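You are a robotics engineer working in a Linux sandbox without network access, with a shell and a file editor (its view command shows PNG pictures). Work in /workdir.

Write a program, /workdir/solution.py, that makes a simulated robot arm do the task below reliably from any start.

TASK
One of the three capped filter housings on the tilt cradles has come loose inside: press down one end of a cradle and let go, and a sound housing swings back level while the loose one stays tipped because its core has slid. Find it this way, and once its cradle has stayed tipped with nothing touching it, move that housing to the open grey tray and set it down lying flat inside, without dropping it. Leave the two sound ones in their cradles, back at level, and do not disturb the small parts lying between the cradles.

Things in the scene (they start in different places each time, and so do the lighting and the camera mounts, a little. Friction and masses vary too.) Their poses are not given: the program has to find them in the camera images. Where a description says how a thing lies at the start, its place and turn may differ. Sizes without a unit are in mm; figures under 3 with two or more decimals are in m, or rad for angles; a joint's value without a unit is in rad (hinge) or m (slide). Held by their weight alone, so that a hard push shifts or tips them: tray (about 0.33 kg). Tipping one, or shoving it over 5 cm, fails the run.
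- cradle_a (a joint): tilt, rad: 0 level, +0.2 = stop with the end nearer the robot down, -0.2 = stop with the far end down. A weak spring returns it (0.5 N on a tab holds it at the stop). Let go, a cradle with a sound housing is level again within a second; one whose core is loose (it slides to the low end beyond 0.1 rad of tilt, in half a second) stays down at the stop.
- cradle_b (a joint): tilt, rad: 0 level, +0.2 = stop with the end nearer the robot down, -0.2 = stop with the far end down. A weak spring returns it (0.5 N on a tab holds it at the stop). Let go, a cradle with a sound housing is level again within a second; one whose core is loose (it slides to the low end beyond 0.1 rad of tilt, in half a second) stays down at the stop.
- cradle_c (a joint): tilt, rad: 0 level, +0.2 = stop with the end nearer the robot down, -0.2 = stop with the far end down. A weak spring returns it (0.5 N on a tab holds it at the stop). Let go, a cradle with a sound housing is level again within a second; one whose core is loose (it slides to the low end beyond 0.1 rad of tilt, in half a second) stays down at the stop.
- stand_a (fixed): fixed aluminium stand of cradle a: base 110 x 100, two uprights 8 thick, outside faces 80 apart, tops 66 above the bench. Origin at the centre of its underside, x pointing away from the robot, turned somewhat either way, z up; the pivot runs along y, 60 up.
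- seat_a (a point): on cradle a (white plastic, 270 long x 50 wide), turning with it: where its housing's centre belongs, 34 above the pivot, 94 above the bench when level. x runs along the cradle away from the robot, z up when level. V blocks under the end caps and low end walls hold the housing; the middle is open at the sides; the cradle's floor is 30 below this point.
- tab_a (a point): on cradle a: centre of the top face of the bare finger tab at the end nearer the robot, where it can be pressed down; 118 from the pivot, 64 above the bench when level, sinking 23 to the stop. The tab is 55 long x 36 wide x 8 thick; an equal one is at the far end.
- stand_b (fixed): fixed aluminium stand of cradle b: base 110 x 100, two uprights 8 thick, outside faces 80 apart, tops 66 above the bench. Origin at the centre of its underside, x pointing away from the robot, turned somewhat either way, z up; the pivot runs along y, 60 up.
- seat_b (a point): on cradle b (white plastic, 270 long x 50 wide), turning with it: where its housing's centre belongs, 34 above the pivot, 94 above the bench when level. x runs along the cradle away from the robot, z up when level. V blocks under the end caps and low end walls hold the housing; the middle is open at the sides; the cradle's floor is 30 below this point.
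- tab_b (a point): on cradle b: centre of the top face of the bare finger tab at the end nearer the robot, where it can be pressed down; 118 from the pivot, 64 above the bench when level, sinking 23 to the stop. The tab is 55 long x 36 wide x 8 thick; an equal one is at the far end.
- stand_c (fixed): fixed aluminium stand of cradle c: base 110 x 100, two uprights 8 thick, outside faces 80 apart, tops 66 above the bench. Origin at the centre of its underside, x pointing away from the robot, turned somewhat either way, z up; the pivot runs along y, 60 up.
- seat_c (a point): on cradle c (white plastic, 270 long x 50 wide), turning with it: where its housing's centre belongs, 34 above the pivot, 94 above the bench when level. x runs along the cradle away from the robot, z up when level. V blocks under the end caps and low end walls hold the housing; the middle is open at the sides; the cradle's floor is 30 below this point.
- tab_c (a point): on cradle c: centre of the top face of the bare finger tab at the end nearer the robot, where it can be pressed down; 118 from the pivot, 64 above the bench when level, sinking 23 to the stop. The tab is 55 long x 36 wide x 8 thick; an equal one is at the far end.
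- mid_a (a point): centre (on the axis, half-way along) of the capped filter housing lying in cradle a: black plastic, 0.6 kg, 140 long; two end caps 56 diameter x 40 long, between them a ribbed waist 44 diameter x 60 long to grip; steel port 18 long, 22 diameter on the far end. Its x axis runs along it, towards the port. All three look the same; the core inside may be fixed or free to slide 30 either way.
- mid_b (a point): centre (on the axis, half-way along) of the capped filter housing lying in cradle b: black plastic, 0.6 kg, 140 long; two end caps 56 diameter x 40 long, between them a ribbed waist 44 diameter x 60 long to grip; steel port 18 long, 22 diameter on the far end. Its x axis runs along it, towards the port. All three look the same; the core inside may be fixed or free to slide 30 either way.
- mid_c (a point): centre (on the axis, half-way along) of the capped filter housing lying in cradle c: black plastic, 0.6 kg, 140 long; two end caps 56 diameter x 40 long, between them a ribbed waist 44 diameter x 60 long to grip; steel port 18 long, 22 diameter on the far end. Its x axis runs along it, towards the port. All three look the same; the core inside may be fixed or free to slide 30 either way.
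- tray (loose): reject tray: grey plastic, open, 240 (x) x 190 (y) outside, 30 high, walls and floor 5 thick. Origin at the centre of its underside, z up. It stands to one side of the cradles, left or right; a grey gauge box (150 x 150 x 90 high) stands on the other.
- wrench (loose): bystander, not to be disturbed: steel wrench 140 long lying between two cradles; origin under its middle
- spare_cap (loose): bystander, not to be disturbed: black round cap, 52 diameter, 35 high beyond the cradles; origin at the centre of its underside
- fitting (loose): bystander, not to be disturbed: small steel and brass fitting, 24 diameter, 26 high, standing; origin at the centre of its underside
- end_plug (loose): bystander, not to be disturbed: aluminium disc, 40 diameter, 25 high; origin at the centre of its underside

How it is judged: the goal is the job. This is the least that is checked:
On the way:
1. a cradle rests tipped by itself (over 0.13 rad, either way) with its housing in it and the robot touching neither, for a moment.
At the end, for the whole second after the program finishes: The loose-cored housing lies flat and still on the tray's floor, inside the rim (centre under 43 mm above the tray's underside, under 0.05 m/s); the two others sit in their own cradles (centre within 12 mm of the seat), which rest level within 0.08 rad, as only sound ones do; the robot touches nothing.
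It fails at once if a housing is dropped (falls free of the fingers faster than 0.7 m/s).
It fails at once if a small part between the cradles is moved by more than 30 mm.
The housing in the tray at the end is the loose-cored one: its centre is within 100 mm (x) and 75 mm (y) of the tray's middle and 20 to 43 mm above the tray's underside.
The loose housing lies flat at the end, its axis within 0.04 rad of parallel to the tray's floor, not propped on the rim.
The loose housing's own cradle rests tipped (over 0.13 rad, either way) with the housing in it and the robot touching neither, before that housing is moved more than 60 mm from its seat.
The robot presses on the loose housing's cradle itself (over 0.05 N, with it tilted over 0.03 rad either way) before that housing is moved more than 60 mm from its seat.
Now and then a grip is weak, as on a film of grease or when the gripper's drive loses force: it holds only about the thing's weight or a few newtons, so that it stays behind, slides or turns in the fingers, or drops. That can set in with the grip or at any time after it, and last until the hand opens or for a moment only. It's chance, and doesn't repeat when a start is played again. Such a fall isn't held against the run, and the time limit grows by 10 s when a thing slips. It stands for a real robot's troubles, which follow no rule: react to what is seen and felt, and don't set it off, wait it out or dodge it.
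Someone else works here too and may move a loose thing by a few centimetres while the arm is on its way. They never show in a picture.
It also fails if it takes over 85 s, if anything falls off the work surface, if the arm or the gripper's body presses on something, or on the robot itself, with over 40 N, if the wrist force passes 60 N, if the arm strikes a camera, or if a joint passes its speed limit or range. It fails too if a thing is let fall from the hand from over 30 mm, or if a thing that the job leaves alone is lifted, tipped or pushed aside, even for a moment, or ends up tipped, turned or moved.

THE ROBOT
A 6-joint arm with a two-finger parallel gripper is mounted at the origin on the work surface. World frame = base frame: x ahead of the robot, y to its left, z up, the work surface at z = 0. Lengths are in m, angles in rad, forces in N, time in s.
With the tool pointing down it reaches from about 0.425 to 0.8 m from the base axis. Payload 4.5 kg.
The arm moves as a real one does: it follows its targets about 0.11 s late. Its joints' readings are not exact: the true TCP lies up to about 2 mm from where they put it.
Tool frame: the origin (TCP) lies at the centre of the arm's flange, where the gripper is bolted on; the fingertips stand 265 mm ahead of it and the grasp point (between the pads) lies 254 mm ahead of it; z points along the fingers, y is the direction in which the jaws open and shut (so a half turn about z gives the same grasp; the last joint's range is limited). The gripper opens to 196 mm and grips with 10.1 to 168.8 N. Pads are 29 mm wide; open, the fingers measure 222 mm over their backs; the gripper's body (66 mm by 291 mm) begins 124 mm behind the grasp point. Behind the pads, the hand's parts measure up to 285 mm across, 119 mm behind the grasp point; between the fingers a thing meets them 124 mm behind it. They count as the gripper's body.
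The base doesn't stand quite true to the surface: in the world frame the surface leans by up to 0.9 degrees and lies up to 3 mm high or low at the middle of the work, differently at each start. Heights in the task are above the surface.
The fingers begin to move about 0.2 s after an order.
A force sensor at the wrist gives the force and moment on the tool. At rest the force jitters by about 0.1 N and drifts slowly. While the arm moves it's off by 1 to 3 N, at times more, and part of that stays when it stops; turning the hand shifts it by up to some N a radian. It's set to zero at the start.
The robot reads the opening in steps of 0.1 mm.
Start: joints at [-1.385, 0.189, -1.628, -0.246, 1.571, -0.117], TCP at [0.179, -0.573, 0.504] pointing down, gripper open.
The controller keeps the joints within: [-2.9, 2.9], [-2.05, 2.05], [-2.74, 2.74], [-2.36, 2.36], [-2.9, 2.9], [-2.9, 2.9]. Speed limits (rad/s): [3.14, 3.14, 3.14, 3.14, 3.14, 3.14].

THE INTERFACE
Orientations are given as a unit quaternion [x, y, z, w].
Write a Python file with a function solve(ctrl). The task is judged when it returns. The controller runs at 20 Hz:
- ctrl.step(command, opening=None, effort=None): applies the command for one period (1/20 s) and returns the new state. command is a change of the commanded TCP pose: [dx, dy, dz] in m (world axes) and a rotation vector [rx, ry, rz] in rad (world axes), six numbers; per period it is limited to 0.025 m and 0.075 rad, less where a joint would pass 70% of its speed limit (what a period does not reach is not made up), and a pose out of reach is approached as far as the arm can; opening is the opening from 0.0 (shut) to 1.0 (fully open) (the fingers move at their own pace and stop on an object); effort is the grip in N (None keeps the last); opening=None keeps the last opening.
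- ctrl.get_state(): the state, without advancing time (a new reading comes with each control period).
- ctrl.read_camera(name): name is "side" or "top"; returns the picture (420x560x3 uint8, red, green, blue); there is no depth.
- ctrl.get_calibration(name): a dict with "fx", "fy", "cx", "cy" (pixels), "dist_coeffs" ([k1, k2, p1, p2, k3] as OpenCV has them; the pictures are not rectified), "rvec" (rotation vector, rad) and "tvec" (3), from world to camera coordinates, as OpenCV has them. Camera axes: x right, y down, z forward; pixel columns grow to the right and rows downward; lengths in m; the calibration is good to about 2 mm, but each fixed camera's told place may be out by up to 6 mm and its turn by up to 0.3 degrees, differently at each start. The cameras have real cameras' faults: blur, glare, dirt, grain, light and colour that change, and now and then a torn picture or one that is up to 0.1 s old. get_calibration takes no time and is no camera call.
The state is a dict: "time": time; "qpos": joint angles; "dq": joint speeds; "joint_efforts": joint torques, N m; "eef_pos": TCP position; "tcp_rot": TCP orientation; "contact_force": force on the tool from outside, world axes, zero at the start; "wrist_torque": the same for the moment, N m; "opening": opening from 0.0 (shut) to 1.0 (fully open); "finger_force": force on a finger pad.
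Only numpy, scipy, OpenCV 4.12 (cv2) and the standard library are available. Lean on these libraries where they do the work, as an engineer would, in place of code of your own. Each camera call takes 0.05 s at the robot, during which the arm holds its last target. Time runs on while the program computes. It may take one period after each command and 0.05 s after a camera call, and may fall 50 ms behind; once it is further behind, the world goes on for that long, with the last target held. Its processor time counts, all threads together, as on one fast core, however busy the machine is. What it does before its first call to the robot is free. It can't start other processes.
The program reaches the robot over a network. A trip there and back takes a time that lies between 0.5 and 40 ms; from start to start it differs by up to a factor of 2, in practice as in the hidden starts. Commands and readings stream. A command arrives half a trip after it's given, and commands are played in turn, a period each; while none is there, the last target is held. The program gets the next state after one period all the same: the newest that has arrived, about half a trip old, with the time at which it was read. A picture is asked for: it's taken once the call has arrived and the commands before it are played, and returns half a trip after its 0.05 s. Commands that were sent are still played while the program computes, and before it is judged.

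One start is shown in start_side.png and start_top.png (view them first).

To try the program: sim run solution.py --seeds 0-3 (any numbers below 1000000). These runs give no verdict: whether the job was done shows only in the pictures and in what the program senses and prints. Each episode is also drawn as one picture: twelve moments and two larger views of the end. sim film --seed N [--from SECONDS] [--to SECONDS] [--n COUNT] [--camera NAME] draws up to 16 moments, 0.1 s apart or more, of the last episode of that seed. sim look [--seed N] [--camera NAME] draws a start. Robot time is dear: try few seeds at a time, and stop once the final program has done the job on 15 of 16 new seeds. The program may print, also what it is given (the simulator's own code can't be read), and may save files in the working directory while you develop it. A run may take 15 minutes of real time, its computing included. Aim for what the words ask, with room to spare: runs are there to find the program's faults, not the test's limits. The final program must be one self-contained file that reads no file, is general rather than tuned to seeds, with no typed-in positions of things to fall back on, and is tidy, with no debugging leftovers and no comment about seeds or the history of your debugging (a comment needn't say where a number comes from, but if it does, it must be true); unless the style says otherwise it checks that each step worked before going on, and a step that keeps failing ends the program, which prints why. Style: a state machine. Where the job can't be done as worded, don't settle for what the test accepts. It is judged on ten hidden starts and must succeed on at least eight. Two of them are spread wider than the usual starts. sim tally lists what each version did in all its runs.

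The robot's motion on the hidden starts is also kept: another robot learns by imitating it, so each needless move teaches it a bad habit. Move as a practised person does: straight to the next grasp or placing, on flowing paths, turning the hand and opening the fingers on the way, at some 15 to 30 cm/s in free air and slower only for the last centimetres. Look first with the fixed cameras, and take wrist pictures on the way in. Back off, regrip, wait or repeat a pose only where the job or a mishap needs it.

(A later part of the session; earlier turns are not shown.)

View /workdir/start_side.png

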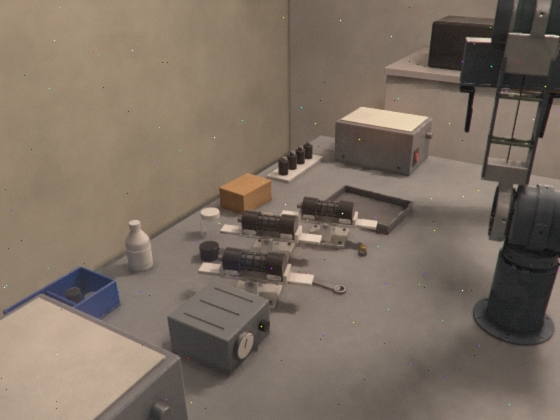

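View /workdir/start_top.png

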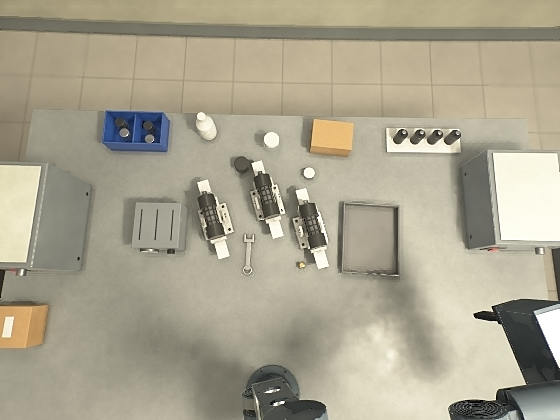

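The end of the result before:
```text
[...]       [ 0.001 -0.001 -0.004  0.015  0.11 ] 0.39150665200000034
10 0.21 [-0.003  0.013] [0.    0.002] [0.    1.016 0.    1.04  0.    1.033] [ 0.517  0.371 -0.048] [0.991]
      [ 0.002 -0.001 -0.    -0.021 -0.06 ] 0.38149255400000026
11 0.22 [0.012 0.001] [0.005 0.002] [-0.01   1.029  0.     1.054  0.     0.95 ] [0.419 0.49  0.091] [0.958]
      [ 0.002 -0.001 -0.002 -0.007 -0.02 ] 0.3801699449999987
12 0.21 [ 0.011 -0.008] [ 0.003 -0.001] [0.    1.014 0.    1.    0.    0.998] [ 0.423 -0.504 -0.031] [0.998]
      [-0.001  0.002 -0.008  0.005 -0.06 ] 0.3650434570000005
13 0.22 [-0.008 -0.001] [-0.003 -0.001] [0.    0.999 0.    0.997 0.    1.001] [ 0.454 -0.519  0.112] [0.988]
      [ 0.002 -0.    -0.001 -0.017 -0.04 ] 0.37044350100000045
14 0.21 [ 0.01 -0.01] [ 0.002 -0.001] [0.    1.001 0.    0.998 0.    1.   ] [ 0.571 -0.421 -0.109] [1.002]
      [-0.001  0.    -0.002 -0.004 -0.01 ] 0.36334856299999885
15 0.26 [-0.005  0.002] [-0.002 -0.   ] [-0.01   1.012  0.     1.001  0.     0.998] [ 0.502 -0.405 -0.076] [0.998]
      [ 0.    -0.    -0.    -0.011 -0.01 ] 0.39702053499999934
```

```bash
cd /workdir; sim run try.py --seeds 2-3; cat > pl.py <<'E'
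import sys,pickle,glob,numpy as np
from scipy.spatial.transform import Rotation as R
np.set_printoptions(precision=1,suppress=True,linewidth=220,floatmode='fixed')
d=pickle.load(open(sorted(glob.glob('data/r_*.pkl'))[int(sys.argv[1])] if sys.argv[1][0]=='-' else sys.argv[1],'rb'))
a,b=float(sys.argv[2]),float(sys.argv[3])
for c,o,e,s,n in d['log']:
    if a<=s['time']<=b:
        p=s['eef_pos']+R.from_quat(s['tcp_rot']).apply([0,0,.254])
        print('%.2f'%s['time'],c[:3]*1e3,p*1e3,'F',s['contact_force'],'T',s['wrist_torque']*100,'gap %.1f ff %.1f'%(s['opening']*196,s['finger_force']),e,n)
E
python3 pl.py -1 0 6
```

```text
seed 2: ran (19.99 s, 0.38 s of it while the program computed)
  peaks (forces smoothed over 0.04 s; joint_speed as a share of its limit): {'wrist_N': 49.58, 'joint_speed': 0.33}; upsets: ['tray was moved 19 mm at 14.8 s']
  printed:
    press True 3.725 [ 0.0007 -0.0002 -0.003 ]
    watch 0.7 -0.010000000000000009 1.0141568183898926
    watch 0.81 -0.010000000000000009 1.0281884670257568
    watch 0.92 -0.010000000000000009 1.0359742641448975
    watch 1.03 -0.010000000000000009 1.0276795625686646
    watch 1.14 -0.010000000000000009 1.030370831489563
    watch 1.26 -0.010000000000000009 1.0329477787017822
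    watch 1.37 -0.010000000000000009 1.0317012071609497
    watch 1.48 -0.010000000000000009 1.0310612916946411
    press True 7.9667 [ 0.0008 -0.      0.0032]
    watch 0.7 0.19999999999999998 0.9298877120018005
    watch 0.81 0.19999999999999998 0.9552891254425049
    watch 0.92 0.19999999999999998 0.9643712043762207
    watch 1.03 0.19999999999999998 0.96668940782547
    watch 1.14 0.19999999999999998 0.9609492421150208
    watch 1.26 0.19999999999999998 0.9574190974235535
    watch 1.37 0.19999999999999998 0.9603124856948853
    watch 1.47 0.19999999999999998 0.9570626020431519
    grasp off -0.0026046056952204835 0.04367658015267176
    [1.0271] True
    [-0.0146] False
    down True [0.0016 0.0009 0.0021]
    [ 0.5505  0.366   0.     -0.0913  0.    ] [0.3614 0.367  0.15   0.5609 0.19  ]
    /workdir/data/r_1799218162839063988.pkl
seed 3: ran (24.67 s, 0.66 s of it while the program computed)
  peaks (forces smoothed over 0.04 s; joint_speed as a share of its limit): {'wrist_N': 54.03, 'joint_speed': 0.34}; upsets: ['tray was moved 25 mm at 2.4 s']
  printed:
    press True 3.5333 [ 0.0006 -0.0005 -0.0068]
    watch 0.7 -0.020000000000000004 0.9197714924812317
    watch 0.81 -0.020000000000000004 0.9365558624267578
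    watch 0.91 -0.020000000000000004 0.9449205994606018
    watch 1.01 -0.020000000000000004 0.9453616738319397
    watch 1.12 -0.020000000000000004 0.9454144239425659
    watch 1.22 -0.020000000000000004 0.9494410753250122
    watch 1.33 -0.020000000000000004 0.945002019405365
    watch 1.42 -0.020000000000000004 0.9467655420303345
    press True 7.4583 [ 0.001  -0.0001  0.0038]
    watch 0.7 -0.010000000000000009 0.9663299918174744
    watch 0.81 -0.010000000000000009 0.986221194267273
    watch 0.91 -0.010000000000000009 0.9921444654464722
    watch 1.01 -0.010000000000000009 0.9970823526382446
    watch 1.12 -0.010000000000000009 0.9949445724487305
    watch 1.22 -0.010000000000000009 0.9916912913322449
    watch 1.33 -0.010000000000000009 0.9940832853317261
    watch 1.42 -0.010000000000000009 0.9946939945220947
    press True 11.4333 [ 0.0007  0.0001 -0.0005]
    watch 0.7 0.19999999999999998 0.9458752274513245
    watch 0.81 0.19999999999999998 0.9959477186203003
    watch 0.91 0.19999999999999998 1.002518892288208
    watch 1.02 0.19999999999999998 1.002768874168396
    watch 1.12 0.19999999999999998 1.0022754669189453
    watch 1.22 0.19999999999999998 1.0050402879714966
    watch 1.32 0.19999999999999998 1.003152847290039
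    watch 1.42 0.19999999999999998 1.005056381225586
    grasp off 0.0043508020589007506 0.04367658015267176
    [0.1967] False
    [0.5057] True
    down True [ 0.0008 -0.0008 -0.0038]
    [ 0.49   -0.4685  0.     -0.1187  0.    ] [ 0.846  -0.493   0.05    1.4426 -0.12  ]
    /workdir/data/r_1799218173627753064.pkl
seed 2 drawn, picture: /workdir/pics/film_18_2.png
seed 3 drawn, picture: /workdir/pics/film_18_3.png
2 run
0.53 [ 0.6  1.1 -0.3] [ 178.9 -572.6  249.4] F [ 0.2 -0.2 -0.1] T [-0.1  0.9 -1.1] gap 196.1 ff 0.0 12.0 press/travel
0.58 [ 1.0  1.9 -0.5] [ 179.0 -572.4  249.4] F [-0.8 -0.8  0.4] T [-10.4   4.6  -0.2] gap 196.1 ff 0.0 12.0 press/travel
0.63 [ 2.0  3.7 -1.0] [ 179.5 -571.3  249.1] F [-0.9 -1.5  0.6] T [-14.5   8.6  -0.5] gap 196.1 ff 0.0 12.0 press/travel
0.68 [ 2.8  5.3 -1.4] [ 180.7 -569.0  248.5] F [-0.8 -1.5  0.1] T [-17.1   9.3  -0.7] gap 196.1 ff 0.0 12.0 press/travel
0.73 [ 3.6  6.8 -1.8] [ 182.7 -565.2  247.5] F [-0.9 -1.5 -0.3] T [-17.2   9.8  -0.0] gap 191.1 ff 0.0 12.0 press/travel
0.78 [ 4.4  8.3 -2.1] [ 185.6 -559.9  246.2] F [-1.3 -1.4 -1.0] T [-16.5   9.1  -0.8] gap 182.3 ff 0.0 12.0 press/travel
0.83 [ 5.2  9.8 -2.5] [ 189.2 -553.2  244.5] F [-0.9 -0.3 -1.0] T [-17.1   9.3  -1.0] gap 172.0 ff 0.0 12.0 press/travel
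0.88 [ 6.0 11.3 -2.9] [ 193.6 -544.9  242.4] F [-0.6 -0.8 -0.1] T [-17.1   9.7  -0.9] gap 161.2 ff 0.0 12.0 press/travel
0.93 [ 6.4 12.0 -3.1] [ 198.8 -535.2  239.9] F [-0.9 -1.6  0.1] T [-14.1   7.6  -1.4] gap 150.2 ff 0.0 12.0 press/travel
0.98 [ 6.4 12.1 -3.1] [ 204.6 -524.3  237.1] F [-0.0 -0.5 -0.6] T [-7.7  4.2 -1.1] gap 139.1 ff 0.0 12.0 press/travel
1.03 [ 6.4 12.1 -3.1] [ 210.8 -512.7  234.1] F [-0.6  0.3 -1.6] T [-2.9  1.6  0.2] gap 128.1 ff 0.0 12.0 press/travel
1.08 [ 6.4 12.1 -3.1] [ 217.2 -500.7  231.1] F [ 0.2 -1.0 -2.0] T [-0.6  1.0 -0.9] gap 117.0 ff 0.0 12.0 press/travel
1.13 [ 6.4 12.1 -3.1] [ 223.5 -488.7  228.0] F [-0.0  0.4 -1.1] T [ 0.2 -0.2 -0.2] gap 106.0 ff 0.0 12.0 press/travel
1.18 [ 6.4 12.1 -3.1] [ 229.9 -476.7  224.9] F [ 0.2 -0.9 -0.9] T [ 0.0  0.0 -1.1] gap 95.0 ff 0.0 12.0 press/travel
1.23 [ 6.4 12.1 -3.1] [ 236.3 -464.6  221.8] F [-0.6  0.5  0.3] T [ 0.3 -0.2 -0.8] gap 83.8 ff 0.0 12.0 press/travel
1.28 [ 6.4 12.1 -3.1] [ 242.7 -452.6  218.6] F [ 0.3 -0.3 -0.7] T [-0.1  0.2 -0.9] gap 72.8 ff 0.0 12.0 press/travel
1.33 [ 6.4 12.1 -3.1] [ 249.1 -440.5  215.5] F [-0.1 -0.6  0.3] T [-0.3  0.1  0.0] gap 61.7 ff 0.0 12.0 press/travel
1.38 [ 6.4 12.1 -3.1] [ 255.4 -428.5  212.4] F [-0.7 -0.6  0.6] T [-0.6  0.3 -0.6] gap 50.7 ff 0.0 12.0 press/travel
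1.43 [ 6.4 12.1 -3.1] [ 261.8 -416.4  209.3] F [0.7 0.2 0.7] T [-0.2 -0.7  0.7] gap 39.5 ff 0.0 12.0 press/travel
1.48 [ 6.4 12.1 -3.1] [ 268.2 -404.4  206.2] F [ 0.8 -0.3 -1.3] T [ 0.2 -0.3  0.1] gap 28.5 ff 0.0 12.0 press/travel
1.53 [ 6.4 12.1 -3.1] [ 274.5 -392.3  203.1] F [-0.5 -1.4 -0.6] T [ 0.1  0.7 -0.3] gap 17.4 ff 0.0 12.0 press/travel
1.58 [ 6.4 12.1 -3.1] [ 280.9 -380.3  199.9] F [-1.2 -0.7  0.5] T [0.7 0.3 0.4] gap 7.1 ff 0.0 12.0 press/travel
1.63 [ 6.4 12.1 -3.1] [ 287.3 -368.3  196.8] F [-0.8 -0.9  0.2] T [1.2 0.8 0.0] gap 2.5 ff 0.0 12.0 press/travel
1.68 [ 6.4 12.1 -3.1] [ 293.7 -356.2  193.7] F [1.3 0.1 0.5] T [ 1.2 -0.1 -0.9] gap 0.9 ff 0.0 12.0 press/travel
1.73 [ 6.4 12.1 -3.1] [ 300.0 -344.2  190.6] F [ 1.7 -1.1  0.8] T [ 0.5 -0.0 -0.7] gap 0.5 ff 0.0 12.0 press/travel
1.78 [ 6.4 12.1 -3.1] [ 306.4 -332.1  187.5] F [ 0.1 -0.1 -0.7] T [ 1.0  0.3 -0.0] gap 0.5 ff 0.0 12.0 press/travel
1.83 [ 6.4 12.1 -3.1] [ 312.8 -320.1  184.3] F [-0.2 -1.8  0.1] T [ 1.4  0.2 -0.1] gap 0.5 ff 0.0 12.0 press/travel
1.88 [ 6.4 12.1 -3.1] [ 319.1 -308.1  181.2] F [-0.5 -1.1 -2.1] T [ 1.9  0.7 -0.6] gap 0.5 ff 0.0 12.0 press/travel
1.93 [ 6.4 12.0 -3.2] [ 325.5 -296.0  178.1] F [ 0.2 -1.6 -0.4] T [1.6 1.3 0.4] gap 0.5 ff 0.0 12.0 press/travel
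1.98 [ 6.1 11.5 -4.7] [ 331.9 -284.0  174.9] F [ 0.6 -0.0  0.3] T [ 5.0 -0.9  0.2] gap 0.5 ff 0.0 12.0 press/travel
2.03 [ 5.0  9.4 -6.3] [ 338.2 -272.4  171.2] F [-1.0  1.4  1.3] T [13.8 -5.6  0.4] gap 0.5 ff 0.0 12.0 press/travel
2.08 [ 3.9  7.4 -7.8] [ 343.9 -261.7  166.8] F [-0.4  2.1  1.8] T [21.1 -7.2  0.4] gap 0.5 ff 0.0 12.0 press/travel
2.13 [ 2.9  5.6 -9.4] [ 349.0 -252.7  160.9] F [0.3 1.1 2.1] T [ 22.5 -10.1   0.2] gap 0.5 ff 0.0 12.0 press/travel
2.18 [  2.0   3.8 -11.1] [ 353.0 -245.3  153.2] F [0.6 1.8 0.9] T [22.8 -9.6  0.6] gap 0.5 ff 0.0 12.0 press/travel
2.23 [  1.0   2.0 -12.7] [ 356.1 -239.8  143.8] F [1.0 1.4 2.0] T [23.3 -8.9  0.6] gap 0.5 ff 0.0 12.0 press/travel
2.28 [  0.2   0.3 -11.4] [ 358.2 -236.0  132.9] F [1.7 1.8 0.5] T [ 20.2 -10.4   0.5] gap 0.5 ff 0.0 12.0 press/travel
2.33 [ 0.0 -0.0 -9.7] [ 359.1 -233.7  121.2] F [ 1.2  1.8 -1.1] T [13.8 -6.9  0.4] gap 0.5 ff 0.0 12.0 press/travel
2.38 [ 0.0 -0.0 -7.9] [ 359.4 -232.6  110.1] F [-0.4  1.0 -0.7] T [ 7.2 -2.2 -0.8] gap 0.5 ff 0.0 12.0 press/travel
2.43 [ 0.0 -0.0 -6.2] [ 359.4 -232.0  100.4] F [ 0.0 -0.3 -1.0] T [ 4.0 -0.5  0.1] gap 0.5 ff 0.0 12.0 press/travel
2.48 [ 0.0 -0.0 -4.4] [ 359.3 -231.8   92.5] F [-0.5 -0.6 -2.4] T [ 2.7  1.2 -0.1] gap 0.5 ff 0.0 12.0 press/travel
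2.53 [ 0.0 -0.0 -3.2] [ 359.2 -231.7   86.2] F [-0.5 -0.3 -1.3] T [ 1.8  0.5 -0.4] gap 0.5 ff 0.0 12.0 press/travel
2.58 [ 0.0 -0.0 -3.0] [ 359.2 -231.7   81.6] F [-0.0 -0.2 -2.1] T [ 1.5  1.4 -0.0] gap 0.5 ff 0.0 12.0 press/travel
2.63 [ 0.0 -0.0 -3.0] [ 359.3 -231.7   78.0] F [ 0.3  0.0 -1.3] T [ 0.9  1.3 -0.5] gap 0.5 ff 0.0 12.0 press/travel
2.68 [ 0.0 -0.0 -3.0] [ 359.4 -231.8   74.9] F [-0.3 -0.2 -1.2] T [ 0.8  1.9 -0.1] gap 0.5 ff 0.0 12.0 press/travel
2.73 [ 0.0 -0.0 -3.0] [ 359.5 -231.9   71.9] F [ 0.4  0.0 -0.2] T [1.4 0.2 0.2] gap 0.5 ff 0.0 12.0 press/travel
2.78 [ 0.0 -0.0 -2.1] [ 359.5 -231.9   68.9] F [-1.0  0.3  2.5] T [19.6 14.3  0.1] gap 0.5 ff 1.8 12.0 press/travel
2.83 [ 0.0 -0.0 -1.3] [ 359.5 -231.9   66.3] F [-0.0 -0.1 -0.5] T [ 0.1  0.5 -0.4] gap 0.5 ff 0.0 12.0 press/feel_down
2.88 [ 0.0 -0.0 -1.2] [ 359.4 -231.9   64.1] F [-0.2 -0.5 -0.6] T [ 1.5  0.7 -1.2] gap 0.5 ff 0.0 12.0 press/feel_down
2.93 [ 0.0 -0.0 -1.3] [ 359.4 -231.8   62.4] F [ 0.0 -0.2 -0.4] T [-2.3 -7.5 -0.2] gap 0.5 ff 0.2 12.0 press/feel_down
2.98 [ 0.0 -0.0 -1.2] [ 359.4 -231.8   61.0] F [ 0.1 -0.3 -0.4] T [-0.8 -4.6 -0.3] gap 0.5 ff 0.1 12.0 press/feel_down
3.03 [ 0.0 -0.0 -1.3] [ 359.4 -231.8   59.6] F [ 0.1 -0.4 -0.4] T [-0.6 -5.4 -0.3] gap 0.5 ff 0.1 12.0 press/feel_down
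3.08 [ 0.0 -0.0 -1.2] [ 359.4 -231.8   58.3] F [-0.5 -0.1 -0.3] T [-2.9 -6.0 -0.2] gap 0.5 ff 0.2 12.0 press/feel_down
3.13 [ 0.0 -0.0 -1.3] [ 359.4 -231.8   56.9] F [-0.1 -0.4 -0.0] T [-1.5 -5.4 -0.9] gap 0.5 ff 0.2 12.0 press/feel_down
3.18 [ 0.0 -0.0 -1.2] [ 359.3 -231.8   55.6] F [ 0.1 -0.2  0.0] T [-3.0 -5.8 -0.1] gap 0.5 ff 0.2 12.0 press/feel_down
3.23 [ 0.0 -0.0 -1.3] [ 359.3 -231.8   54.3] F [ 0.0 -0.7  0.0] T [-3.5 -6.2 -1.3] gap 0.5 ff 0.2 12.0 press/feel_down
3.28 [ 0.0 -0.0 -1.2] [ 359.3 -231.7   53.0] F [ 0.3 -0.4  0.1] T [-2.0 -6.7 -0.6] gap 0.5 ff 0.2 12.0 press/feel_down
3.33 [ 0.0 -0.0 -1.3] [ 359.3 -231.7   51.7] F [ 0.1 -0.7  0.2] T [-2.2 -7.3 -0.8] gap 0.5 ff 0.2 12.0 press/feel_down
3.38 [ 0.0 -0.0 -1.2] [ 359.2 -231.7   50.4] F [-0.3 -0.5  0.0] T [-3.2 -7.0 -0.2] gap 0.5 ff 0.2 12.0 press/feel_down
3.43 [ 0.0 -0.0 -1.3] [ 359.2 -231.7   49.2] F [-0.4 -0.3  0.4] T [-2.7 -7.0 -0.8] gap 0.5 ff 0.3 12.0 press/feel_down
3.48 [ 0.0 -0.0 -1.2] [ 359.5 -231.9   48.2] F [-11.3   9.3  23.9] T [269.7 300.8   4.0] gap 0.5 ff 13.3 12.0 press/feel_down
3.53 [ 0.0 -0.0  3.2] [ 359.6 -232.0   47.6] F [-27.9  22.1  53.3] T [611.3 732.0   5.7] gap 0.5 ff 30.5 12.0 press/feel_down/ease_off
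3.58 [ 0.0 -0.0  0.0] [ 359.5 -231.9   47.9] F [-19.4  14.7  39.0] T [397.3 490.4   2.8] gap 0.5 ff 21.8 12.0 press/hold
3.63 [ 0.0 -0.0  0.0] [ 359.4 -231.8   48.3] F [-8.1  5.4 19.1] T [154.2 203.8   0.9] gap 0.5 ff 10.6 12.0 press/hold
3.68 [ 0.0 -0.0  0.0] [ 359.4 -231.8   48.4] F [-4.7  2.5 13.3] T [ 77.9 111.7  -0.5] gap 0.5 ff 7.2 12.0 press/hold
3.73 [ 0.0 -0.0  0.0] [ 359.4 -231.8   48.5] F [-4.0  1.8 12.0] T [59.7 91.1  0.7] gap 0.5 ff 6.5 12.0 press/hold
3.78 [ 0.0 -0.0  1.3] [ 359.3 -231.7   48.5] F [-3.5  1.3 10.6] T [44.6 73.3  0.2] gap 0.5 ff 5.9 12.0 watch/travel
3.83 [ 0.0 -0.0  2.1] [ 359.2 -231.6   48.8] F [ 0.7 -1.3  1.4] T [-32.2 -24.4  -1.6] gap 0.5 ff 0.9 12.0 watch/travel
3.88 [ 0.0 -0.0  4.1] [ 358.6 -231.1   49.5] F [-0.4  0.1 -1.8] T [-0.3  0.1  0.8] gap 0.5 ff 0.1 12.0 watch/travel
3.93 [ 0.0 -0.0  5.6] [ 358.2 -230.7   51.6] F [-0.1  0.4 -1.8] T [2.8 3.5 0.2] gap 0.5 ff 0.0 12.0 watch/travel
3.98 [ 0.0 -0.0  5.9] [ 358.2 -230.7   55.6] F [-0.2 -0.5 -1.3] T [1.4 0.7 0.2] gap 0.5 ff 0.0 12.0 watch/travel
4.03 [ 0.0 -0.0  6.9] [ 358.3 -230.8   60.8] F [ 0.0 -0.6 -1.2] T [ 1.0  0.6 -0.6] gap 0.5 ff 0.0 12.0 watch/travel
4.08 [ 0.0 -0.0  8.6] [ 358.4 -230.9   66.8] F [-0.5  0.1 -1.2] T [ 0.4  0.4 -0.6] gap 0.5 ff 0.0 12.0 watch/travel
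4.13 [ 0.0 -0.0 10.1] [ 358.4 -230.9   74.0] F [ 0.3 -0.2 -2.3] T [ 0.4  1.7 -0.4] gap 0.5 ff 0.0 12.0 watch/travel
4.18 [ 0.0 -0.0  9.2] [ 358.5 -231.0   82.5] F [ 0.4  0.3 -2.2] T [ 1.6  2.0 -0.3] gap 0.5 ff 0.0 12.0 watch/travel
4.23 [ 0.0 -0.0  7.5] [ 358.7 -231.1   91.7] F [ 0.8  0.2 -0.4] T [ 1.0  1.1 -0.5] gap 0.5 ff 0.0 12.0 watch/travel
4.28 [ 0.0 -0.0  5.9] [ 358.9 -231.3  100.5] F [ 0.3 -0.1  1.1] T [ 0.3 -0.1  0.3] gap 0.5 ff 0.0 12.0 watch/travel
4.33 [ 0.0 -0.0  4.1] [ 359.0 -231.5  108.1] F [-0.5 -1.4  0.5] T [-0.4  0.3 -1.0] gap 0.5 ff 0.0 12.0 watch/travel
4.38 [ 0.0 -0.0  2.1] [ 359.1 -231.5  114.0] F [-0.6 -0.6  1.5] T [ 0.6  0.4 -0.3] gap 0.5 ff 0.0 12.0 watch/travel
4.43 [ 0.0 -0.0  1.3] [ 359.1 -231.5  118.2] F [-0.4 -0.1  1.6] T [0.6 0.9 0.2] gap 0.5 ff 0.0 12.0 watch/travel
4.54 [ 0.0 -0.0  0.0] [ 359.0 -231.4  122.2] F [-0.5  0.1  0.4] T [ 1.9  0.8 -0.6] gap 0.5 ff 0.0 12.0 watch
4.64 [ 0.0 -0.0  0.0] [ 358.9 -231.3  122.7] F [-0.5  0.0 -0.3] T [ 1.1  0.5 -0.5] gap 0.5 ff 0.0 12.0 watch
4.74 [ 0.0 -0.0  0.0] [ 358.9 -231.3  122.9] F [-0.3  0.0 -0.3] T [1.2 1.1 0.3] gap 0.5 ff 0.0 12.0 watch
4.85 [ 0.0 -0.0  0.0] [ 359.0 -231.4  123.2] F [-0.5  0.3 -0.4] T [0.7 1.4 0.0] gap 0.5 ff 0.0 12.0 watch
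4.95 [ 0.0 -0.0  0.0] [ 359.1 -231.5  123.4] F [-0.7  0.1 -0.2] T [1.2 1.0 0.3] gap 0.5 ff 0.0 12.0 watch
5.06 [ 0.0 -0.0  0.0] [ 359.1 -231.5  123.5] F [-0.3  0.0 -0.4] T [ 0.8  0.8 -0.5] gap 0.5 ff 0.0 12.0 watch
5.16 [ 0.0 -0.0  0.0] [ 359.2 -231.5  123.5] F [-0.3 -0.1 -0.5] T [ 0.8  1.2 -0.3] gap 0.5 ff 0.0 12.0 watch
5.26 [ 0.0 -0.0  0.0] [ 359.2 -231.5  123.6] F [-0.3  0.0 -0.4] T [1.5 1.6 0.3] gap 0.5 ff 0.0 12.0 watch
5.31 [ 0.0 -0.0  1.3] [ 359.2 -231.5  123.6] F [-0.2 -0.0 -1.0] T [ 1.5 -0.2  0.3] gap 0.5 ff 0.0 12.0 press/travel
5.36 [0.0 0.0 2.1] [ 359.1 -231.5  124.0] F [-0.1  0.0 -1.1] T [ 0.5  0.8 -0.9] gap 0.5 ff 0.0 12.0 press/travel
5.41 [0.2 0.2 4.1] [ 359.1 -231.4  125.3] F [-0.1 -0.1 -1.6] T [ 0.2  0.8 -0.1] gap 0.5 ff 0.0 12.0 press/travel
5.46 [1.2 1.1 5.5] [ 359.0 -231.3  127.7] F [-0.7 -0.6 -1.8] T [-6.5  8.2 -0.1] gap 0.5 ff 0.0 12.0 press/travel
5.51 [2.8 2.8 6.0] [ 359.5 -230.9  131.7] F [-1.4 -1.3 -2.4] T [-10.4  13.5   0.6] gap 0.5 ff 0.0 12.0 press/travel
5.56 [4.6 4.5 4.9] [ 361.2 -229.5  136.8] F [-0.9 -1.7 -1.0] T [-14.4  17.3   0.1] gap 0.5 ff 0.0 12.0 press/travel
5.61 [6.4 6.2 3.7] [ 364.4 -226.8  142.2] F [-1.5 -2.1  0.4] T [-17.5  19.2  -0.9] gap 0.5 ff 0.0 12.0 press/travel
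5.66 [8.0 7.7 2.3] [ 369.2 -222.5  147.0] F [-2.1 -1.8  1.3] T [-17.6  19.1  -0.6] gap 0.5 ff 0.0 12.0 press/travel
5.71 [9.3 9.0 1.0] [ 375.6 -216.6  150.8] F [-2.5 -0.6  1.3] T [-15.5  20.2  -0.8] gap 0.5 ff 0.0 12.0 press/travel
5.76 [9.8 9.5 0.1] [ 383.5 -209.2  153.7] F [-1.1 -1.0  1.9] T [-10.0  13.1  -0.7] gap 0.5 ff 0.0 12.0 press/travel
5.81 [9.8 9.5 0.0] [ 392.5 -200.7  155.2] F [-0.9 -0.6  0.7] T [-4.4  5.8 -0.0] gap 0.5 ff 0.0 12.0 press/travel
5.86 [9.8 9.5 0.0] [ 401.9 -191.5  155.7] F [-0.5 -0.6  0.2] T [-1.3  3.2 -0.8] gap 0.5 ff 0.0 12.0 press/travel
5.91 [ 9.8  9.5 -0.0] [ 411.2 -181.9  155.6] F [-2.2  0.3 -0.6] T [ 1.8  4.1 -0.6] gap 0.5 ff 0.0 12.0 press/travel
5.96 [9.8 9.5 0.0] [ 420.7 -172.3  155.5] F [ 0.2 -0.0 -0.3] T [ 1.6  1.8 -0.4] gap 0.5 ff 0.0 12.0 press/travel
```

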